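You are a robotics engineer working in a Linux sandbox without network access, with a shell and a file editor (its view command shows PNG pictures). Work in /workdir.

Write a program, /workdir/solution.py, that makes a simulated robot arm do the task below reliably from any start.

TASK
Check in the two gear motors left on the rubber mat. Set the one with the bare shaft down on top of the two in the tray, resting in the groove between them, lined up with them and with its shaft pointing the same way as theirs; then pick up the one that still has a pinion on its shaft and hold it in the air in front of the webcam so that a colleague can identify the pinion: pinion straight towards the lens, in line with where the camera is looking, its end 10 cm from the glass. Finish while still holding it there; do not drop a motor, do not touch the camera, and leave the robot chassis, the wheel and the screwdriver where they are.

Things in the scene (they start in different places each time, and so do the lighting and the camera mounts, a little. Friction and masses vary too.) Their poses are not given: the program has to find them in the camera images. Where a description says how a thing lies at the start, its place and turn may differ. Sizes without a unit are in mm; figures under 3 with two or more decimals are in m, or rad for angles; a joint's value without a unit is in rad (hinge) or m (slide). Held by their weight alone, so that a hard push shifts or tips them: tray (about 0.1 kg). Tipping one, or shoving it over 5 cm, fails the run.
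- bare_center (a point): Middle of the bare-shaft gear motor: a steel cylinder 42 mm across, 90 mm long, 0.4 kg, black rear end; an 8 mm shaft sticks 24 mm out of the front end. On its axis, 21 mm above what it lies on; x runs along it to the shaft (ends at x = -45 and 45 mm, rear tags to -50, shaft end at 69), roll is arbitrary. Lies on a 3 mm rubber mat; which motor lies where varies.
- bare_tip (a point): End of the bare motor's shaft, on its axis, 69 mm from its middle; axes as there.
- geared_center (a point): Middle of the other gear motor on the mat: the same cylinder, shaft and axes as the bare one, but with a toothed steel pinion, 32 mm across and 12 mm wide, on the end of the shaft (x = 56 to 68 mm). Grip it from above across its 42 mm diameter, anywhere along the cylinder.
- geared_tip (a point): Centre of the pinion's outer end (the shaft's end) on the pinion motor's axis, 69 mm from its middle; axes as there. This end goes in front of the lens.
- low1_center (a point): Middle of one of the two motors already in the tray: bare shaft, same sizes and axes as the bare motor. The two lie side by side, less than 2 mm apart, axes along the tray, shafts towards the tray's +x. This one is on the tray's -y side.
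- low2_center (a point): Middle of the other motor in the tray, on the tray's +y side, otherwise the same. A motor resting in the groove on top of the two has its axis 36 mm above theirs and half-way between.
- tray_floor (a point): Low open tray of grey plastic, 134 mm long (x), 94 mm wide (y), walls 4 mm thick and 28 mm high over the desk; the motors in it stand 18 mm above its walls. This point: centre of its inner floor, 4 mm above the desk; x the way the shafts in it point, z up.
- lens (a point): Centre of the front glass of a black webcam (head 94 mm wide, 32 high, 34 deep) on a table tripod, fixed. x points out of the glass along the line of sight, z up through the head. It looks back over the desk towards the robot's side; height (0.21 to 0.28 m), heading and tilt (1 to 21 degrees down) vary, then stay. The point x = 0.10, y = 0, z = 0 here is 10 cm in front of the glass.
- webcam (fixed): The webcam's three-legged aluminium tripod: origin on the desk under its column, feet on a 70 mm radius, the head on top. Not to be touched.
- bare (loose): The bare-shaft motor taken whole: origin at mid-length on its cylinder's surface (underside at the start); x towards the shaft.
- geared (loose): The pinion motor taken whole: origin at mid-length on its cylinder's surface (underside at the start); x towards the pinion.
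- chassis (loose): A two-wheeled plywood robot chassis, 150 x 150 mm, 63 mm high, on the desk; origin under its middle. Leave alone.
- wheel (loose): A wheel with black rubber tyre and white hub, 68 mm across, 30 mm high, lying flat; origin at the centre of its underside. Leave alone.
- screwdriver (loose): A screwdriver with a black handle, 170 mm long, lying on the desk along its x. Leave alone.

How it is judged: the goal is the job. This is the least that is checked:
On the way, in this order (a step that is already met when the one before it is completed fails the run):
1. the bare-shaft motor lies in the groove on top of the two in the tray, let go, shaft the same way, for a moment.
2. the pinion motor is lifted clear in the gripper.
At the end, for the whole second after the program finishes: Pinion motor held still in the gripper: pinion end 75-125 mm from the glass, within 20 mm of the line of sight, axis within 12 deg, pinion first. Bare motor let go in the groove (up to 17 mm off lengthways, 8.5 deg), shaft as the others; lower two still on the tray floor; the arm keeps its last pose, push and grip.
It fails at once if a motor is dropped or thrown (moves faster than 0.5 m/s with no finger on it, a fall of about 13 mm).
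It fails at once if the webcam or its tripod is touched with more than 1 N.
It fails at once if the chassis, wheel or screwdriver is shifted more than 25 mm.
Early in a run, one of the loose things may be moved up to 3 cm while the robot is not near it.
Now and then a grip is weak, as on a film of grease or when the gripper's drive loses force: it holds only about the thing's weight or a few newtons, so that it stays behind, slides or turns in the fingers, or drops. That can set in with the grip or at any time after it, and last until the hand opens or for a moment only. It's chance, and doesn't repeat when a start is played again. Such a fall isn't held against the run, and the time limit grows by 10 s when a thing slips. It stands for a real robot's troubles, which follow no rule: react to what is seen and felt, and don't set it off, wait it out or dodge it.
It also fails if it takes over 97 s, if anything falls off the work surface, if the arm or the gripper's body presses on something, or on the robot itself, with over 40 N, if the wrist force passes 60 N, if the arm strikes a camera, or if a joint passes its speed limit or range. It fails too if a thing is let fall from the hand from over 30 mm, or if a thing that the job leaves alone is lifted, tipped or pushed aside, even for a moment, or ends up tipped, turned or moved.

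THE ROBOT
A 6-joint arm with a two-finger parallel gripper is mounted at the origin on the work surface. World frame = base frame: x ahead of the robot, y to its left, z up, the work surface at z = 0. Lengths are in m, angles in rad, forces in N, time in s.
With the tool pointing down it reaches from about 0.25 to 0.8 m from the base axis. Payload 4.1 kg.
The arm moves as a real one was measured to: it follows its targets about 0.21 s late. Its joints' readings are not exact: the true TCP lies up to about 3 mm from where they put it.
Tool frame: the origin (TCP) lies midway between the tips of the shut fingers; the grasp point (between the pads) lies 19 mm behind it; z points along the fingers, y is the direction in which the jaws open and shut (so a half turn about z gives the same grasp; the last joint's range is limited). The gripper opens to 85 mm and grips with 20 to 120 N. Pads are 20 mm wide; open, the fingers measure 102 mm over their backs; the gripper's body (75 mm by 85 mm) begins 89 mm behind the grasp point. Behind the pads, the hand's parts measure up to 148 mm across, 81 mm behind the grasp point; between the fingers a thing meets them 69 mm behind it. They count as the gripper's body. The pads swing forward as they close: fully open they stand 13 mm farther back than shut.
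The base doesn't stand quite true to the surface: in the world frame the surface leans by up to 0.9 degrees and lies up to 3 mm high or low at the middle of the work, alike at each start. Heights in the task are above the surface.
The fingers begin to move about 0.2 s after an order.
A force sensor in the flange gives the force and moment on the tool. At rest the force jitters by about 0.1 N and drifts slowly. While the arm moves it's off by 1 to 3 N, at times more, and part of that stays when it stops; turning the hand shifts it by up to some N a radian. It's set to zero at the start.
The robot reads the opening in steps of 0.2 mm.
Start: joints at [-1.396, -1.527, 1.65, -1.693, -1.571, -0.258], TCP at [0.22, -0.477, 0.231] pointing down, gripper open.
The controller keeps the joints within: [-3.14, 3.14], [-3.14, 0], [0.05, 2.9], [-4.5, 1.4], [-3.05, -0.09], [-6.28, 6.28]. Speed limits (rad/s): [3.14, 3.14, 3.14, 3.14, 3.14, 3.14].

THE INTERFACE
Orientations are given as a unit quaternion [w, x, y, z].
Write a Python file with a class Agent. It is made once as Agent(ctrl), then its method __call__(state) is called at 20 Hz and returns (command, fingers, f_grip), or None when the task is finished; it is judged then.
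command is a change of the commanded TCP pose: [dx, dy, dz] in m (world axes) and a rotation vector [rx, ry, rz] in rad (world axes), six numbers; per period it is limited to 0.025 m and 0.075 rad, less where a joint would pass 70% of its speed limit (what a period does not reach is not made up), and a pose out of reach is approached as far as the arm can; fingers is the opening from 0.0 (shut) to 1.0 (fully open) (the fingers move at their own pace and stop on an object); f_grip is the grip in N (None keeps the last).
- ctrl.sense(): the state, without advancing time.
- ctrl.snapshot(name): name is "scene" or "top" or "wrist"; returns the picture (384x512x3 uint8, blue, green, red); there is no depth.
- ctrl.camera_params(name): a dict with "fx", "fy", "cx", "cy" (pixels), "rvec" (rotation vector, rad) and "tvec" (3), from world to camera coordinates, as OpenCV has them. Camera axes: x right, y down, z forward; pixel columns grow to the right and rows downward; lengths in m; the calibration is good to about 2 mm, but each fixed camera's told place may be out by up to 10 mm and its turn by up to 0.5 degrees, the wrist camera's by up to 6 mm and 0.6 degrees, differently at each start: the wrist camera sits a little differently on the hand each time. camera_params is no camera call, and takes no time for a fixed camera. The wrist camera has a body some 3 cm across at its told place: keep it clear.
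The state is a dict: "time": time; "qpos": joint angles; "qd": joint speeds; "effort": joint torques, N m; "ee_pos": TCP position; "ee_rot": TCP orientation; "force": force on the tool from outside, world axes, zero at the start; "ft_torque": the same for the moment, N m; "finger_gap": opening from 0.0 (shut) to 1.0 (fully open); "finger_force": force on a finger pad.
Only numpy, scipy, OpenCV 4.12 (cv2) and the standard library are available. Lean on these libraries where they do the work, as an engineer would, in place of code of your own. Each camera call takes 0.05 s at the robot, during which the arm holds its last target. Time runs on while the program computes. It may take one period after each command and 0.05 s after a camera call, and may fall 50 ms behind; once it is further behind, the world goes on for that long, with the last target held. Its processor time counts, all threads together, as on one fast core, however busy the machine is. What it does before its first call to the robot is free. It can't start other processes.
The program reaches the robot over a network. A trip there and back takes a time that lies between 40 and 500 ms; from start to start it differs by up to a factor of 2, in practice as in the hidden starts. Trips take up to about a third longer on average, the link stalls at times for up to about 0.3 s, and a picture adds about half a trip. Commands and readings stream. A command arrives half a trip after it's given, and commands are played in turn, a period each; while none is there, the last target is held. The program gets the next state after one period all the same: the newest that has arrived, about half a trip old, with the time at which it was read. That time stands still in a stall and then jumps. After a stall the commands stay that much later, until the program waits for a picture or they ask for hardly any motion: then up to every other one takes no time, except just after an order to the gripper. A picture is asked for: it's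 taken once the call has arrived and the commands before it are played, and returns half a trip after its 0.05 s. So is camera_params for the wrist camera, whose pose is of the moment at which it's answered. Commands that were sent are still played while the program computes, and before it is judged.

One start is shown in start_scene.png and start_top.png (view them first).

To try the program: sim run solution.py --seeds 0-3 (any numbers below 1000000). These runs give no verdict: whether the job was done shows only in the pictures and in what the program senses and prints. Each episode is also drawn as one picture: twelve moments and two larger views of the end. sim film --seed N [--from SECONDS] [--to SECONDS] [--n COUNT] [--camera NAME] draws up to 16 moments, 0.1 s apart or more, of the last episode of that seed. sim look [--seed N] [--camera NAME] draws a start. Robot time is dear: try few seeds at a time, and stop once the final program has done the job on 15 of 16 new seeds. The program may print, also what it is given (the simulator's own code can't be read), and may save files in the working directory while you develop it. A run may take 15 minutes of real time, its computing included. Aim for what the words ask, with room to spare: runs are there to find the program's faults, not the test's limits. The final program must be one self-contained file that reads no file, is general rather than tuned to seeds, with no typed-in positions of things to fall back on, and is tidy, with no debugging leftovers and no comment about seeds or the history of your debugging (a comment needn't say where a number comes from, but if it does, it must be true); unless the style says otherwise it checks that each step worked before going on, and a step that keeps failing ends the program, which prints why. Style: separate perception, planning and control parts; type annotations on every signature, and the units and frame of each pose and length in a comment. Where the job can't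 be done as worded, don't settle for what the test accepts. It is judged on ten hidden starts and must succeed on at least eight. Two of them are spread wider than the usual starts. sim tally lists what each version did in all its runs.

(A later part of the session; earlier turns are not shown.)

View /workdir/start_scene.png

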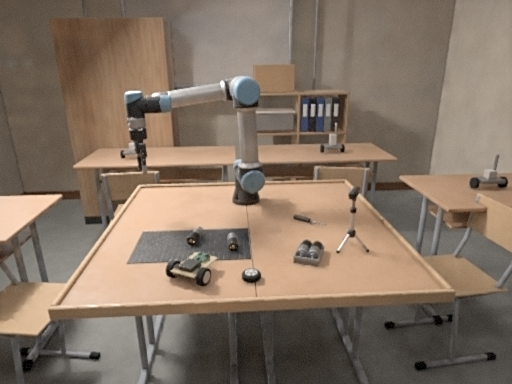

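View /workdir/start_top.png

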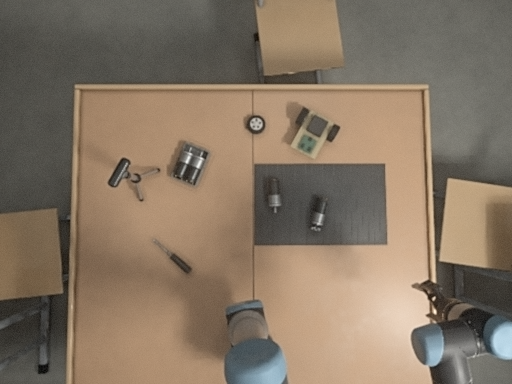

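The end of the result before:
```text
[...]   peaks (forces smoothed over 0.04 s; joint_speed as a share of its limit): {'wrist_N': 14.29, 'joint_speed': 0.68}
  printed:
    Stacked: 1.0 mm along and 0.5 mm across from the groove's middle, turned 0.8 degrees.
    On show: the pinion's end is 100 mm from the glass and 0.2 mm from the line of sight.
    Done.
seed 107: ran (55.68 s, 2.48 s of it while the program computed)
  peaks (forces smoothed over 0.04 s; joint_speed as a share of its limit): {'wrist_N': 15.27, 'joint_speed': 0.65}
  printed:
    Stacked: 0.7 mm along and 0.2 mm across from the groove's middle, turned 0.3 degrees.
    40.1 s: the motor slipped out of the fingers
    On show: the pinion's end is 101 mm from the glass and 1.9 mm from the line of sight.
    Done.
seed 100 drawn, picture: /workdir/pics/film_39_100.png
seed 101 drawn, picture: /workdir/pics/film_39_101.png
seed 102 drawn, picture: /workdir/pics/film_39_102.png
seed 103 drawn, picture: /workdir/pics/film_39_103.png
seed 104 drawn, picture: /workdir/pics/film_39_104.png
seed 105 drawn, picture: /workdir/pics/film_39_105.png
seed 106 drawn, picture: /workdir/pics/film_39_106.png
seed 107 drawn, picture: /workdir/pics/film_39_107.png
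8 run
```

```bash
cd /workdir; sim run solution.py --seeds 108-115; python3 -c "
import cv2,glob,numpy as np
I=[cv2.resize(cv2.imread(sorted(glob.glob(f'pics/film_*_{s}.png'))[-1])[675:],None,fx=.75,fy=.75,interpolation=cv2.INTER_AREA) for s in range(100,116)]
for n,J in (('m.png',I[:8]),('m2.png',I[8:])): cv2.imwrite(n,np.vstack([np.hstack(J[i:i+2]) for i in range(0,8,2)]))"
```

View /workdir/m.png

View /workdir/m2.png

```text
seed 108: ran (67.75 s, 3.85 s of it while the program computed)
  peaks (forces smoothed over 0.04 s; joint_speed as a share of its limit): {'wrist_N': 10.26, 'joint_speed': 0.54}
  printed:
    Stacked: 0.2 mm along and 0.3 mm across from the groove's middle, turned 0.3 degrees.
    On show: the pinion's end is 100 mm from the glass and 0.3 mm from the line of sight.
    Done.
seed 109: ran (46.48 s, 1.82 s of it while the program computed)
  peaks (forces smoothed over 0.04 s; joint_speed as a share of its limit): {'wrist_N': 10.0, 'joint_speed': 0.49}
  printed:
    Stacked: 0.0 mm along and 1.3 mm across from the groove's middle, turned 0.8 degrees.
    On show: the pinion's end is 100 mm from the glass and 1.3 mm from the line of sight.
    Done.
seed 110: ran (49.4 s, 1.83 s of it while the program computed)
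  peaks (forces smoothed over 0.04 s; joint_speed as a share of its limit): {'wrist_N': 12.1, 'joint_speed': 0.63}
  printed:
    Stacked: 0.3 mm along and 1.2 mm across from the groove's middle, turned 0.7 degrees.
    On show: the pinion's end is 100 mm from the glass and 0.6 mm from the line of sight.
    Done.
seed 111: ran (76.04 s, 3.08 s of it while the program computed)
  peaks (forces smoothed over 0.04 s; joint_speed as a share of its limit): {'wrist_N': 35.36, 'joint_speed': 0.49}
  printed:
    31.2 s: the motor slipped out of the fingers
    Stacked: 0.3 mm along and 0.9 mm across from the groove's middle, turned 0.8 degrees.
    59.8 s: the motor slipped out of the fingers
    On show: the pinion's end is 100 mm from the glass and 0.9 mm from the line of sight.
    Done.
seed 112: ran (49.18 s, 1.49 s of it while the program computed)
  peaks (forces smoothed over 0.04 s; joint_speed as a share of its limit): {'wrist_N': 10.15, 'joint_speed': 0.68}
  printed:
    Stacked: 0.0 mm along and 0.6 mm across from the groove's middle, turned 0.6 degrees.
    On show: the pinion's end is 100 mm from the glass and 0.7 mm from the line of sight.
    Done.
seed 113: ran (50.23 s, 2.39 s of it while the program computed)
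  peaks (forces smoothed over 0.04 s; joint_speed as a share of its limit): {'wrist_N': 10.76, 'joint_speed': 0.68}
  printed:
    Stacked: 0.2 mm along and 1.1 mm across from the groove's middle, turned 0.6 degrees.
    On show: the pinion's end is 100 mm from the glass and 1.5 mm from the line of sight.
    Done.
seed 114: ran (47.99 s, 2.39 s of it while the program computed)
  peaks (forces smoothed over 0.04 s; joint_speed as a share of its limit): {'wrist_N': 11.64, 'joint_speed': 0.64}
  printed:
    Stacked: 0.2 mm along and 0.0 mm across from the groove's middle, turned 0.2 degrees.
    On show: the pinion's end is 101 mm from the glass and 2.1 mm from the line of sight.
    Done.
seed 115: ran (45.26 s, 1.76 s of it while the program computed)
  peaks (forces smoothed over 0.04 s; joint_speed as a share of its limit): {'wrist_N': 7.51, 'joint_speed': 0.42}
  printed:
    Stacked: 0.8 mm along and 1.3 mm across from the groove's middle, turned 0.6 degrees.
    On show: the pinion's end is 100 mm from the glass and 0.8 mm from the line of sight.
    Done.
seed 108 drawn, picture: /workdir/pics/film_47_108.png
seed 109 drawn, picture: /workdir/pics/film_47_109.png
seed 110 drawn, picture: /workdir/pics/film_47_110.png
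seed 111 drawn, picture: /workdir/pics/film_47_111.png
seed 112 drawn, picture: /workdir/pics/film_47_112.png
seed 113 drawn, picture: /workdir/pics/film_47_113.png
seed 114 drawn, picture: /workdir/pics/film_47_114.png
seed 115 drawn, picture: /workdir/pics/film_47_115.png
8 run
```

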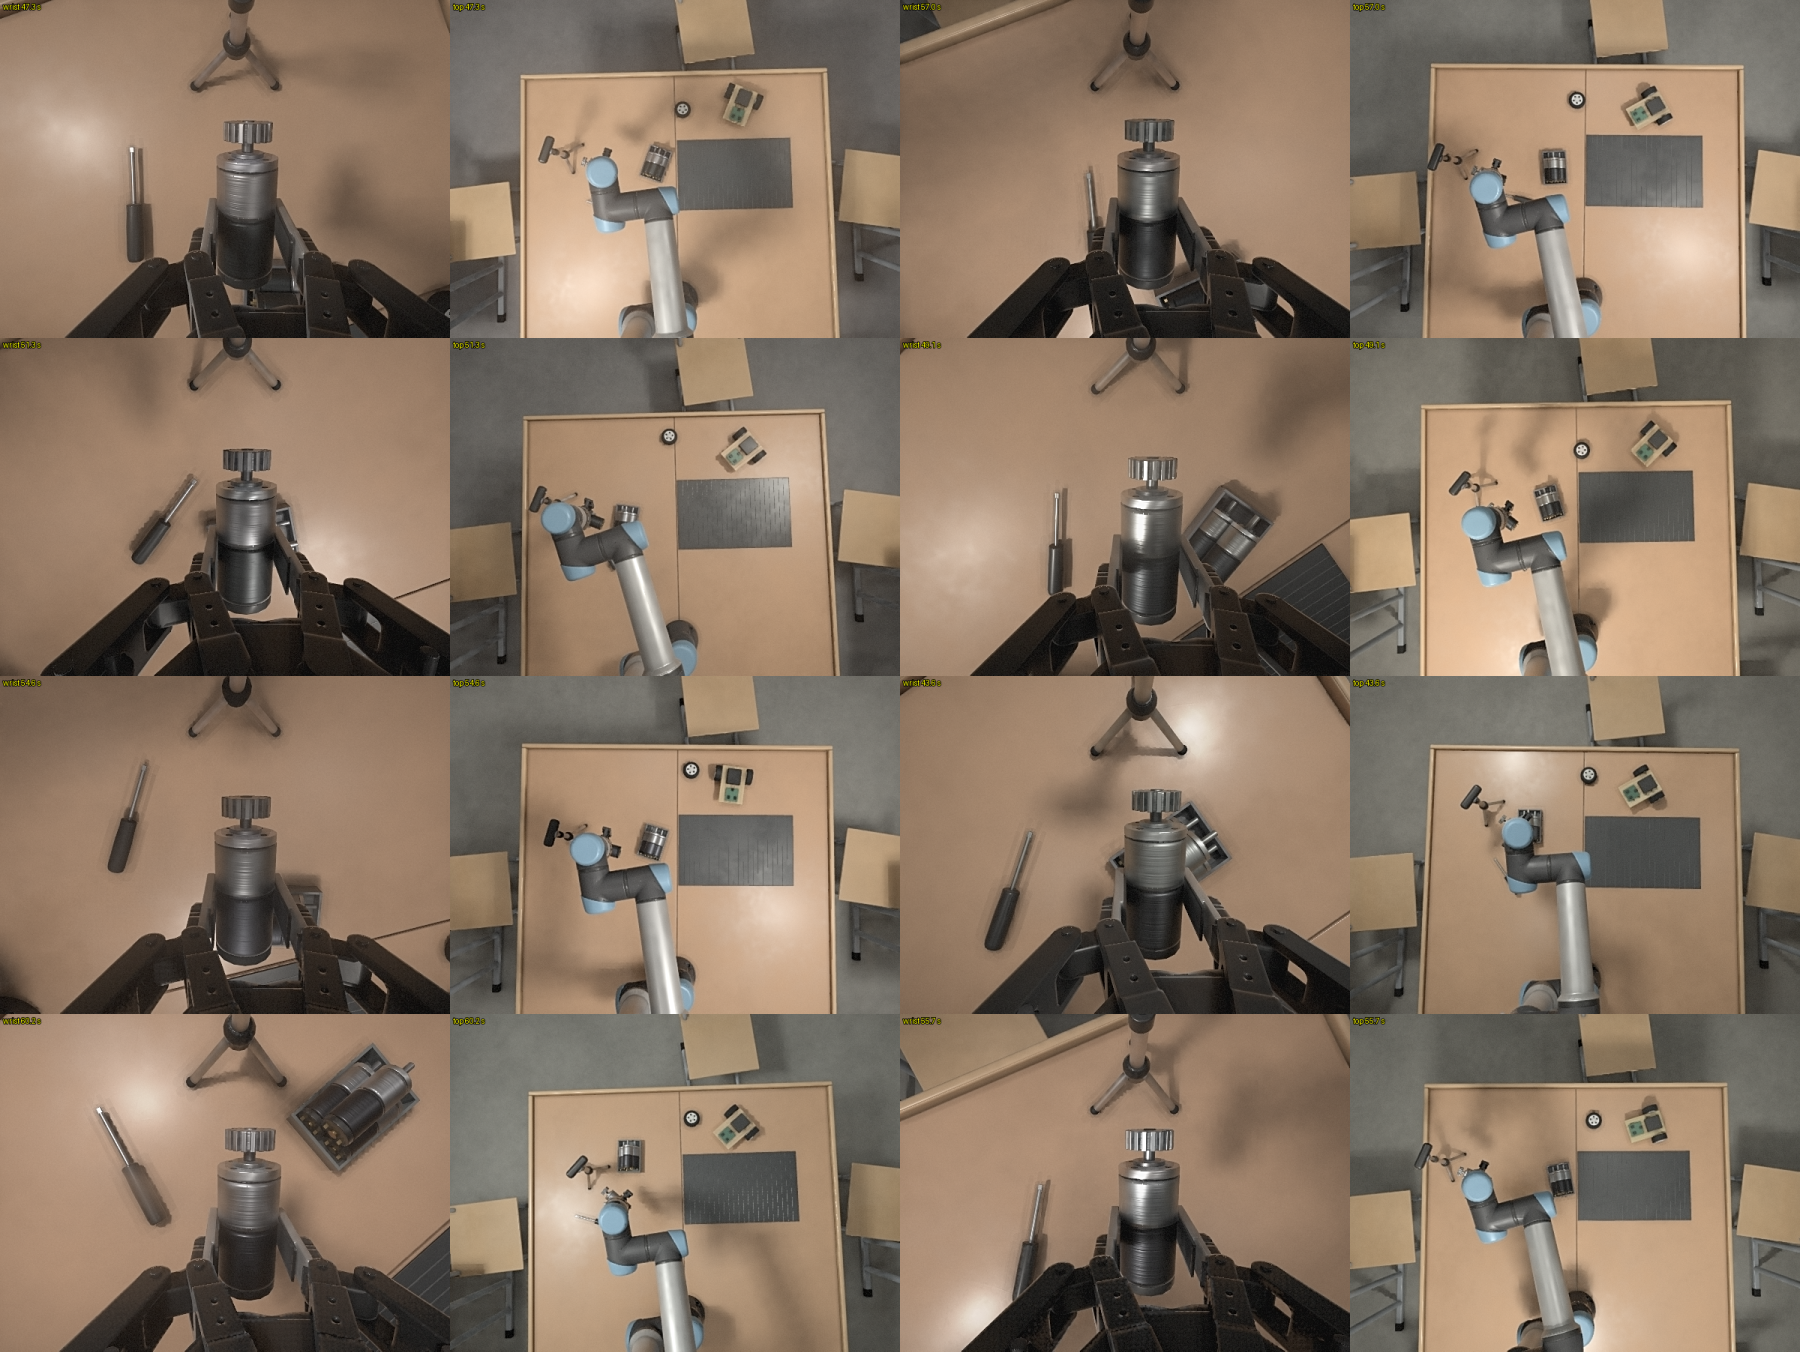

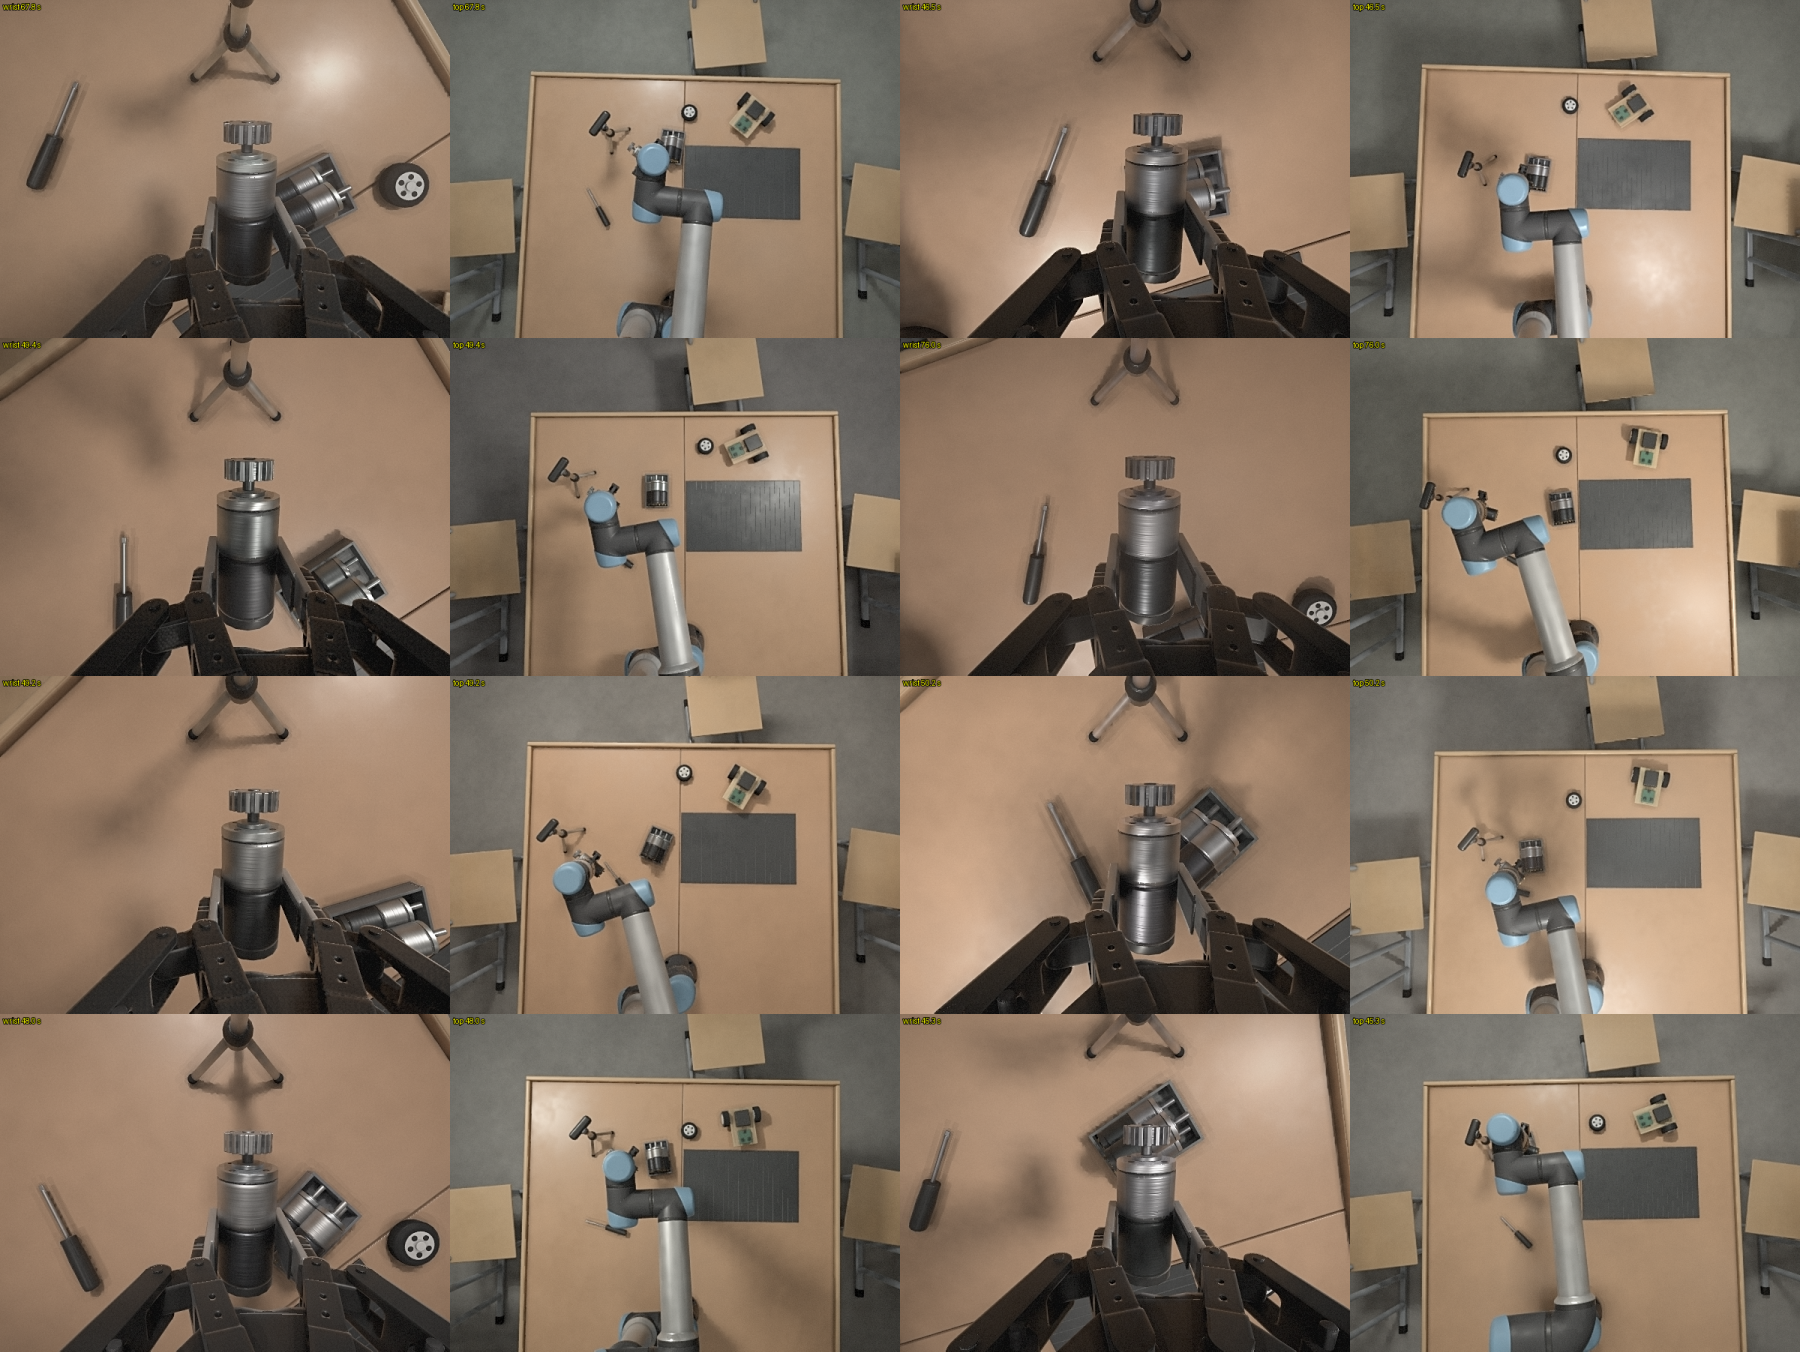

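```bash
cd /workdir; f(){ sim film --seed $1 --from $2 --to $3 --n $4 --camera wrist | cut -d' ' -f2; }; A="$(f 108 3 40 12) $(f 106 3 36 12) $(f 111 3 36 12)"; B="$(f 101 39.5 43 4) $(f 104 38.5 42 4) $(f 107 38.5 42 4) $(f 111 29.5 33 4) $(f 111 58 61.5 4)"; python3 - "$A" "$B" <<'E'
import cv2,sys,numpy as np
for n,l in zip(('m.png','m2.png'),sys.argv[1:]):
    I=[cv2.imread(f) for f in l.split()]; I=[cv2.resize(i,(1100,int(i.shape[0]*1100/i.shape[1]))) for i in I]; cv2.imwrite(n,np.vstack(I))
E
sim tally | tail -8
```

View /workdir/m.png

View /workdir/m2.png

```text
version 10, dev/run.py: 8 runs, on seeds 30-37; peak wrist force 26 N, highest fall 0 mm, largest shift of a thing to be left alone 0 mm
version 11, dev/run_A.py: 1 runs, on seeds 1; peak wrist force 30 N, highest fall 0 mm, largest shift of a thing to be left alone 0 mm
version 12, dev/run_B.py: 1 runs, on seeds 31; peak wrist force 18 N, highest fall 0 mm, largest shift of a thing to be left alone 0 mm
version 13, dev/run_C.py: 1 runs, on seeds 1; peak wrist force 35 N, highest fall 0 mm, largest shift of a thing to be left alone 0 mm
version 14, dev/run_D.py: 1 runs, on seeds 32; peak wrist force 27 N, highest fall 0 mm, largest shift of a thing to be left alone 0 mm
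version 15, dev/run_B.py: 1 runs, on seeds 32; peak wrist force 21 N, highest fall 0 mm, largest shift of a thing to be left alone 0 mm
version 16, dev/run_C.py: 1 runs, on seeds 1; peak wrist force 21 N, highest fall 0 mm, largest shift of a thing to be left alone 0 mm
version 17, solution.py as it stands: 16 runs, on seeds 100-115; peak wrist force 36 N, highest fall 0 mm, largest shift of a thing to be left alone 0 mm
```

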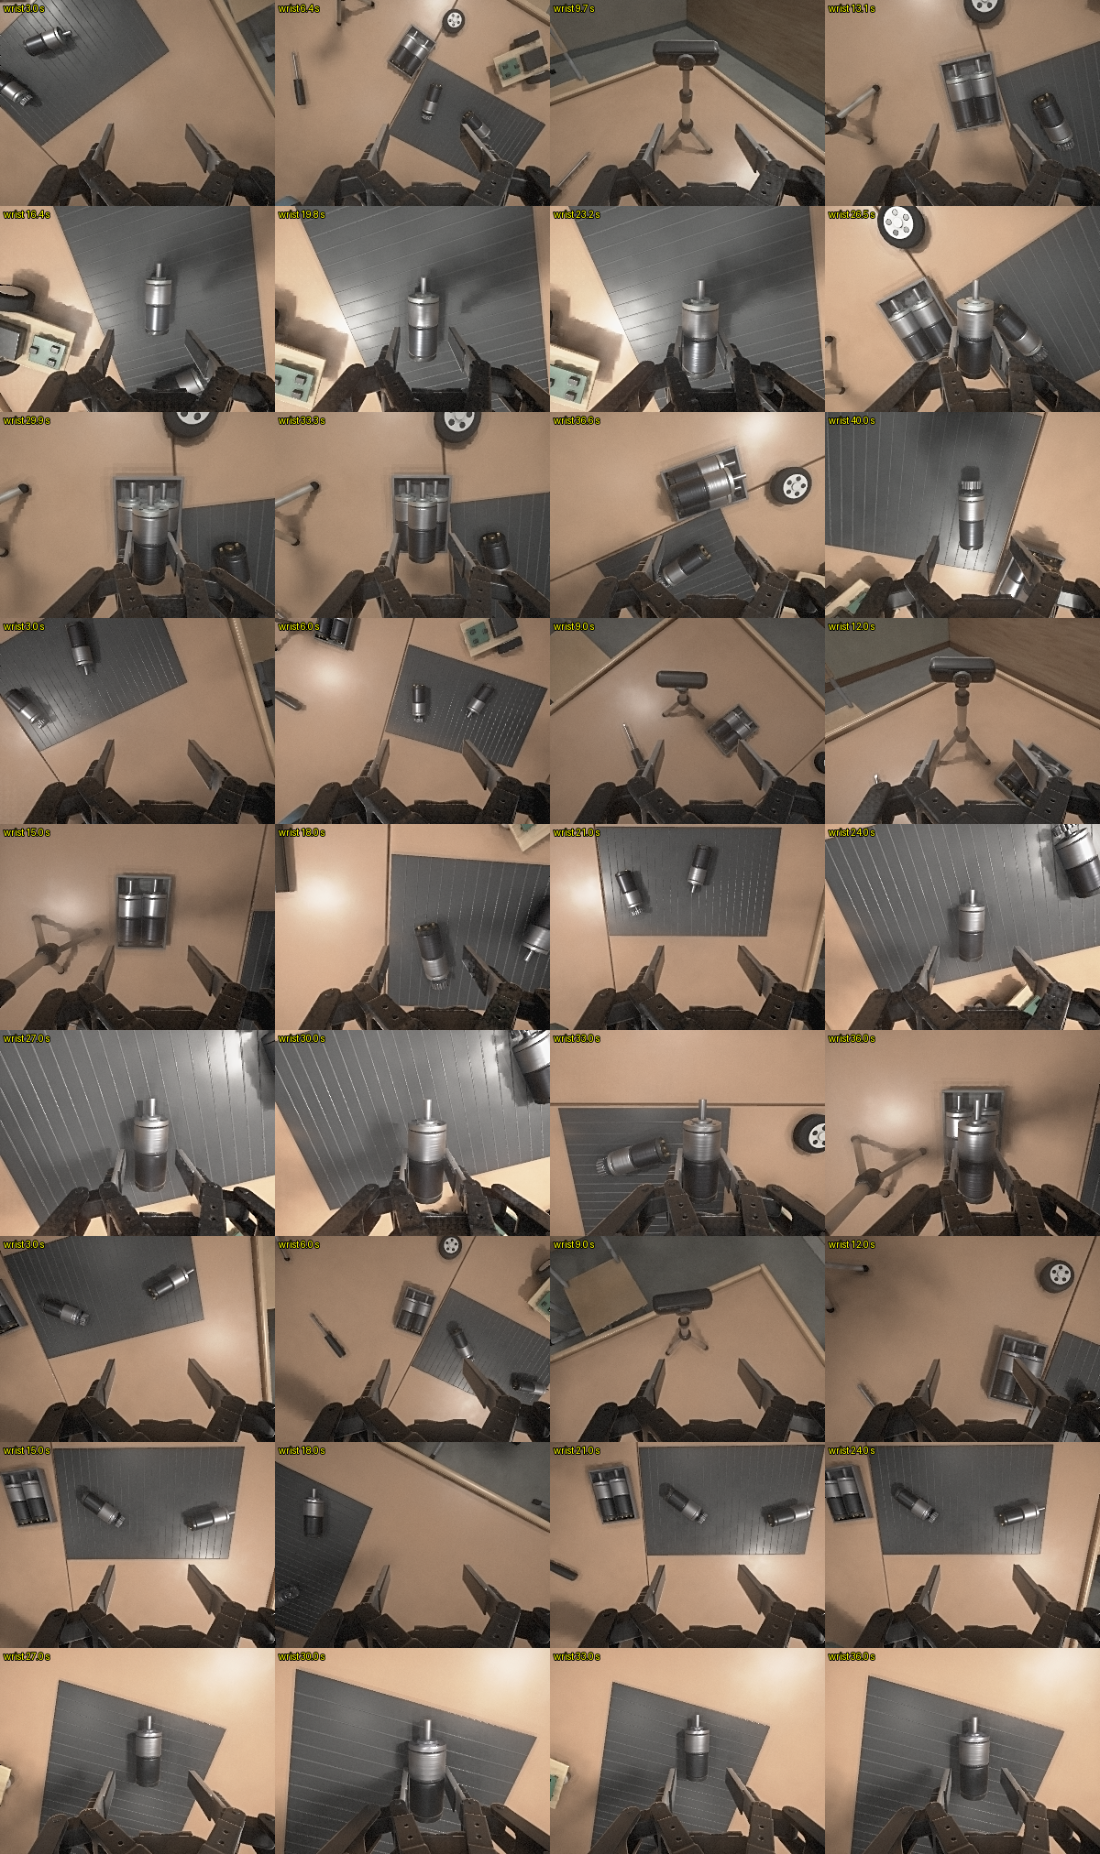

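```text
read_image /workdir/m2.png failed: ret.returncode=1, ret.stderr=b'convert: the picture is 1100x4125 pixels; each side may be at most 4096\n'
```

```bash
cd /workdir; F=$(sim film --seed 108 --from 38 --to 64 --n 12 --camera wrist | cut -d' ' -f2); python3 - $F <<'E'
import cv2,sys,numpy as np
a=cv2.imread(sys.argv[1]); a=cv2.resize(a,(1100,int(a.shape[0]*1100/a.shape[1])))
b=cv2.imread('m2.png'); h=b.shape[0]//5
r=[cv2.resize(b[i*h:(i+1)*h],(550,h//2),interpolation=cv2.INTER_AREA) for i in range(5)]; r.append(r[0]*0)
cv2.imwrite('m.png',np.vstack([a]+[np.hstack(r[i:i+2]) for i in (0,2,4)]))
E
grep -n -i -e seed -e debug -e 'open(' solution.py
```

View /workdir/m.png

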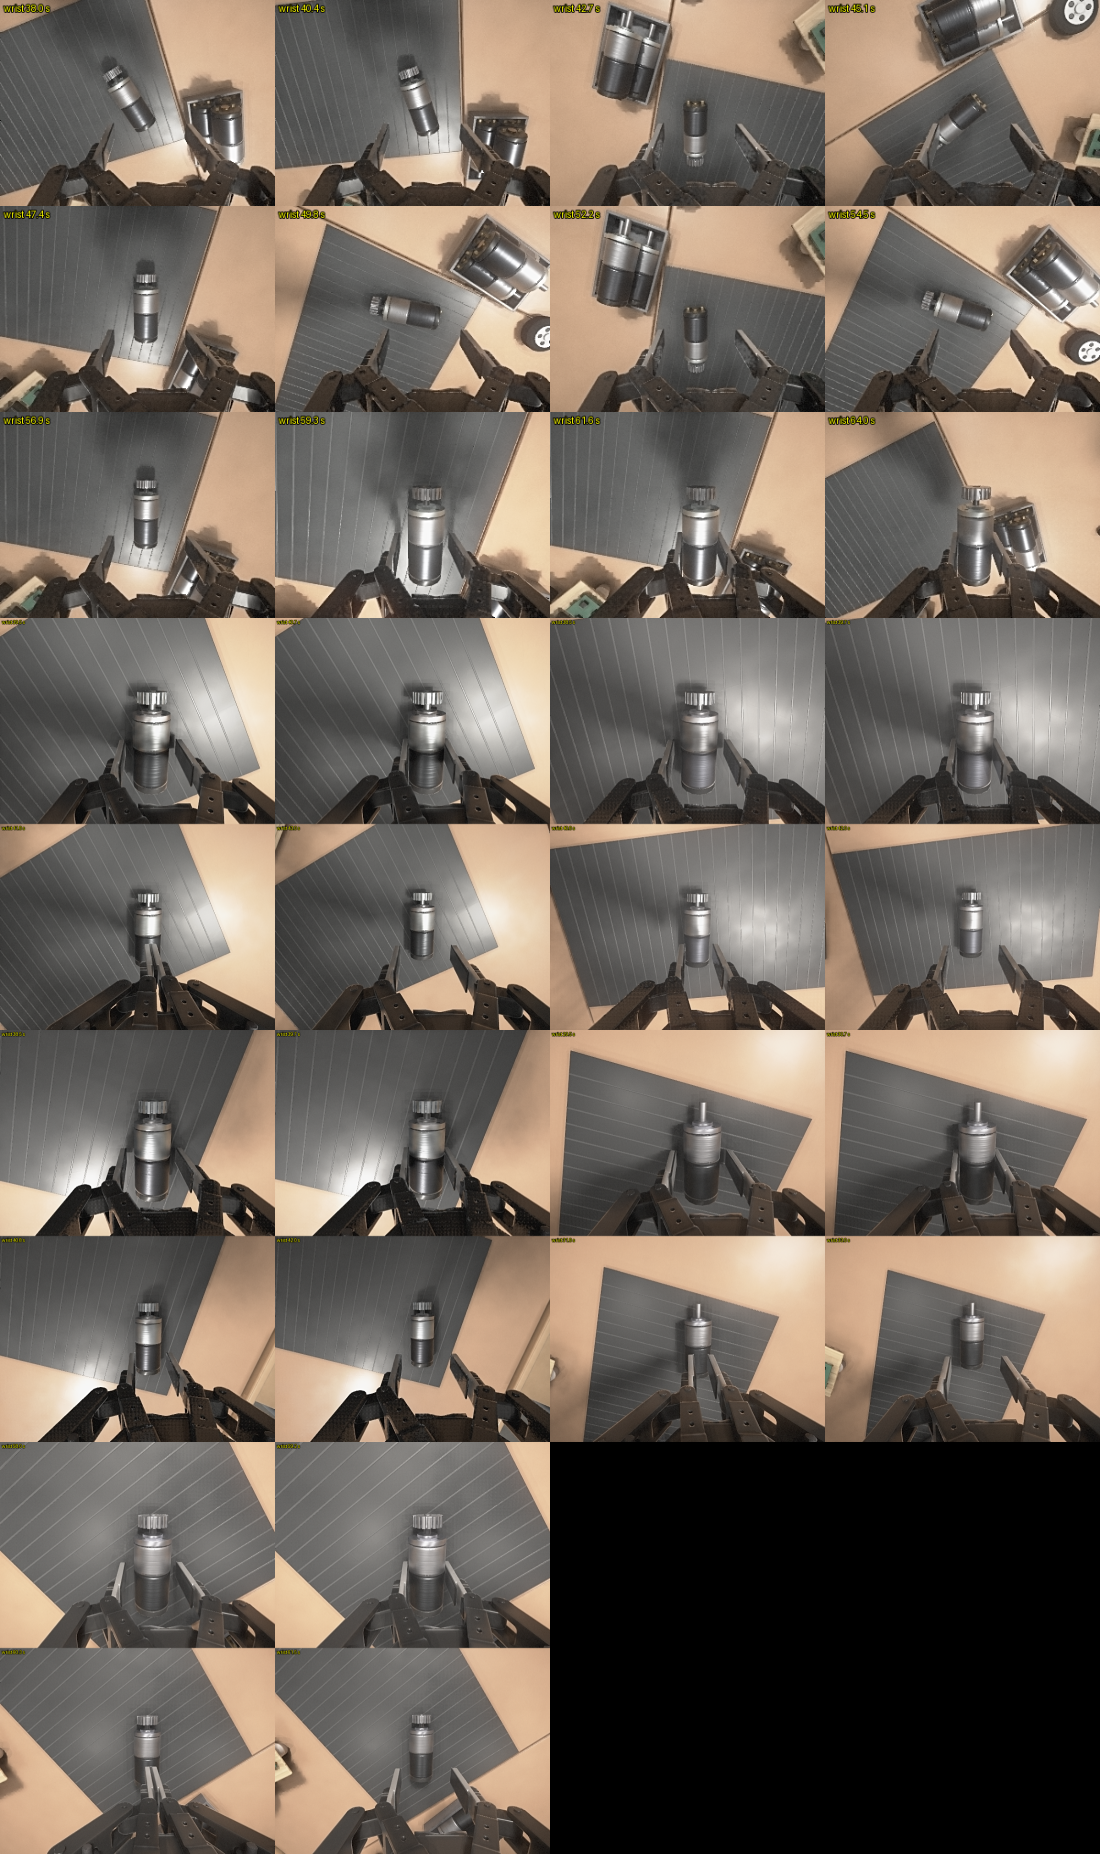

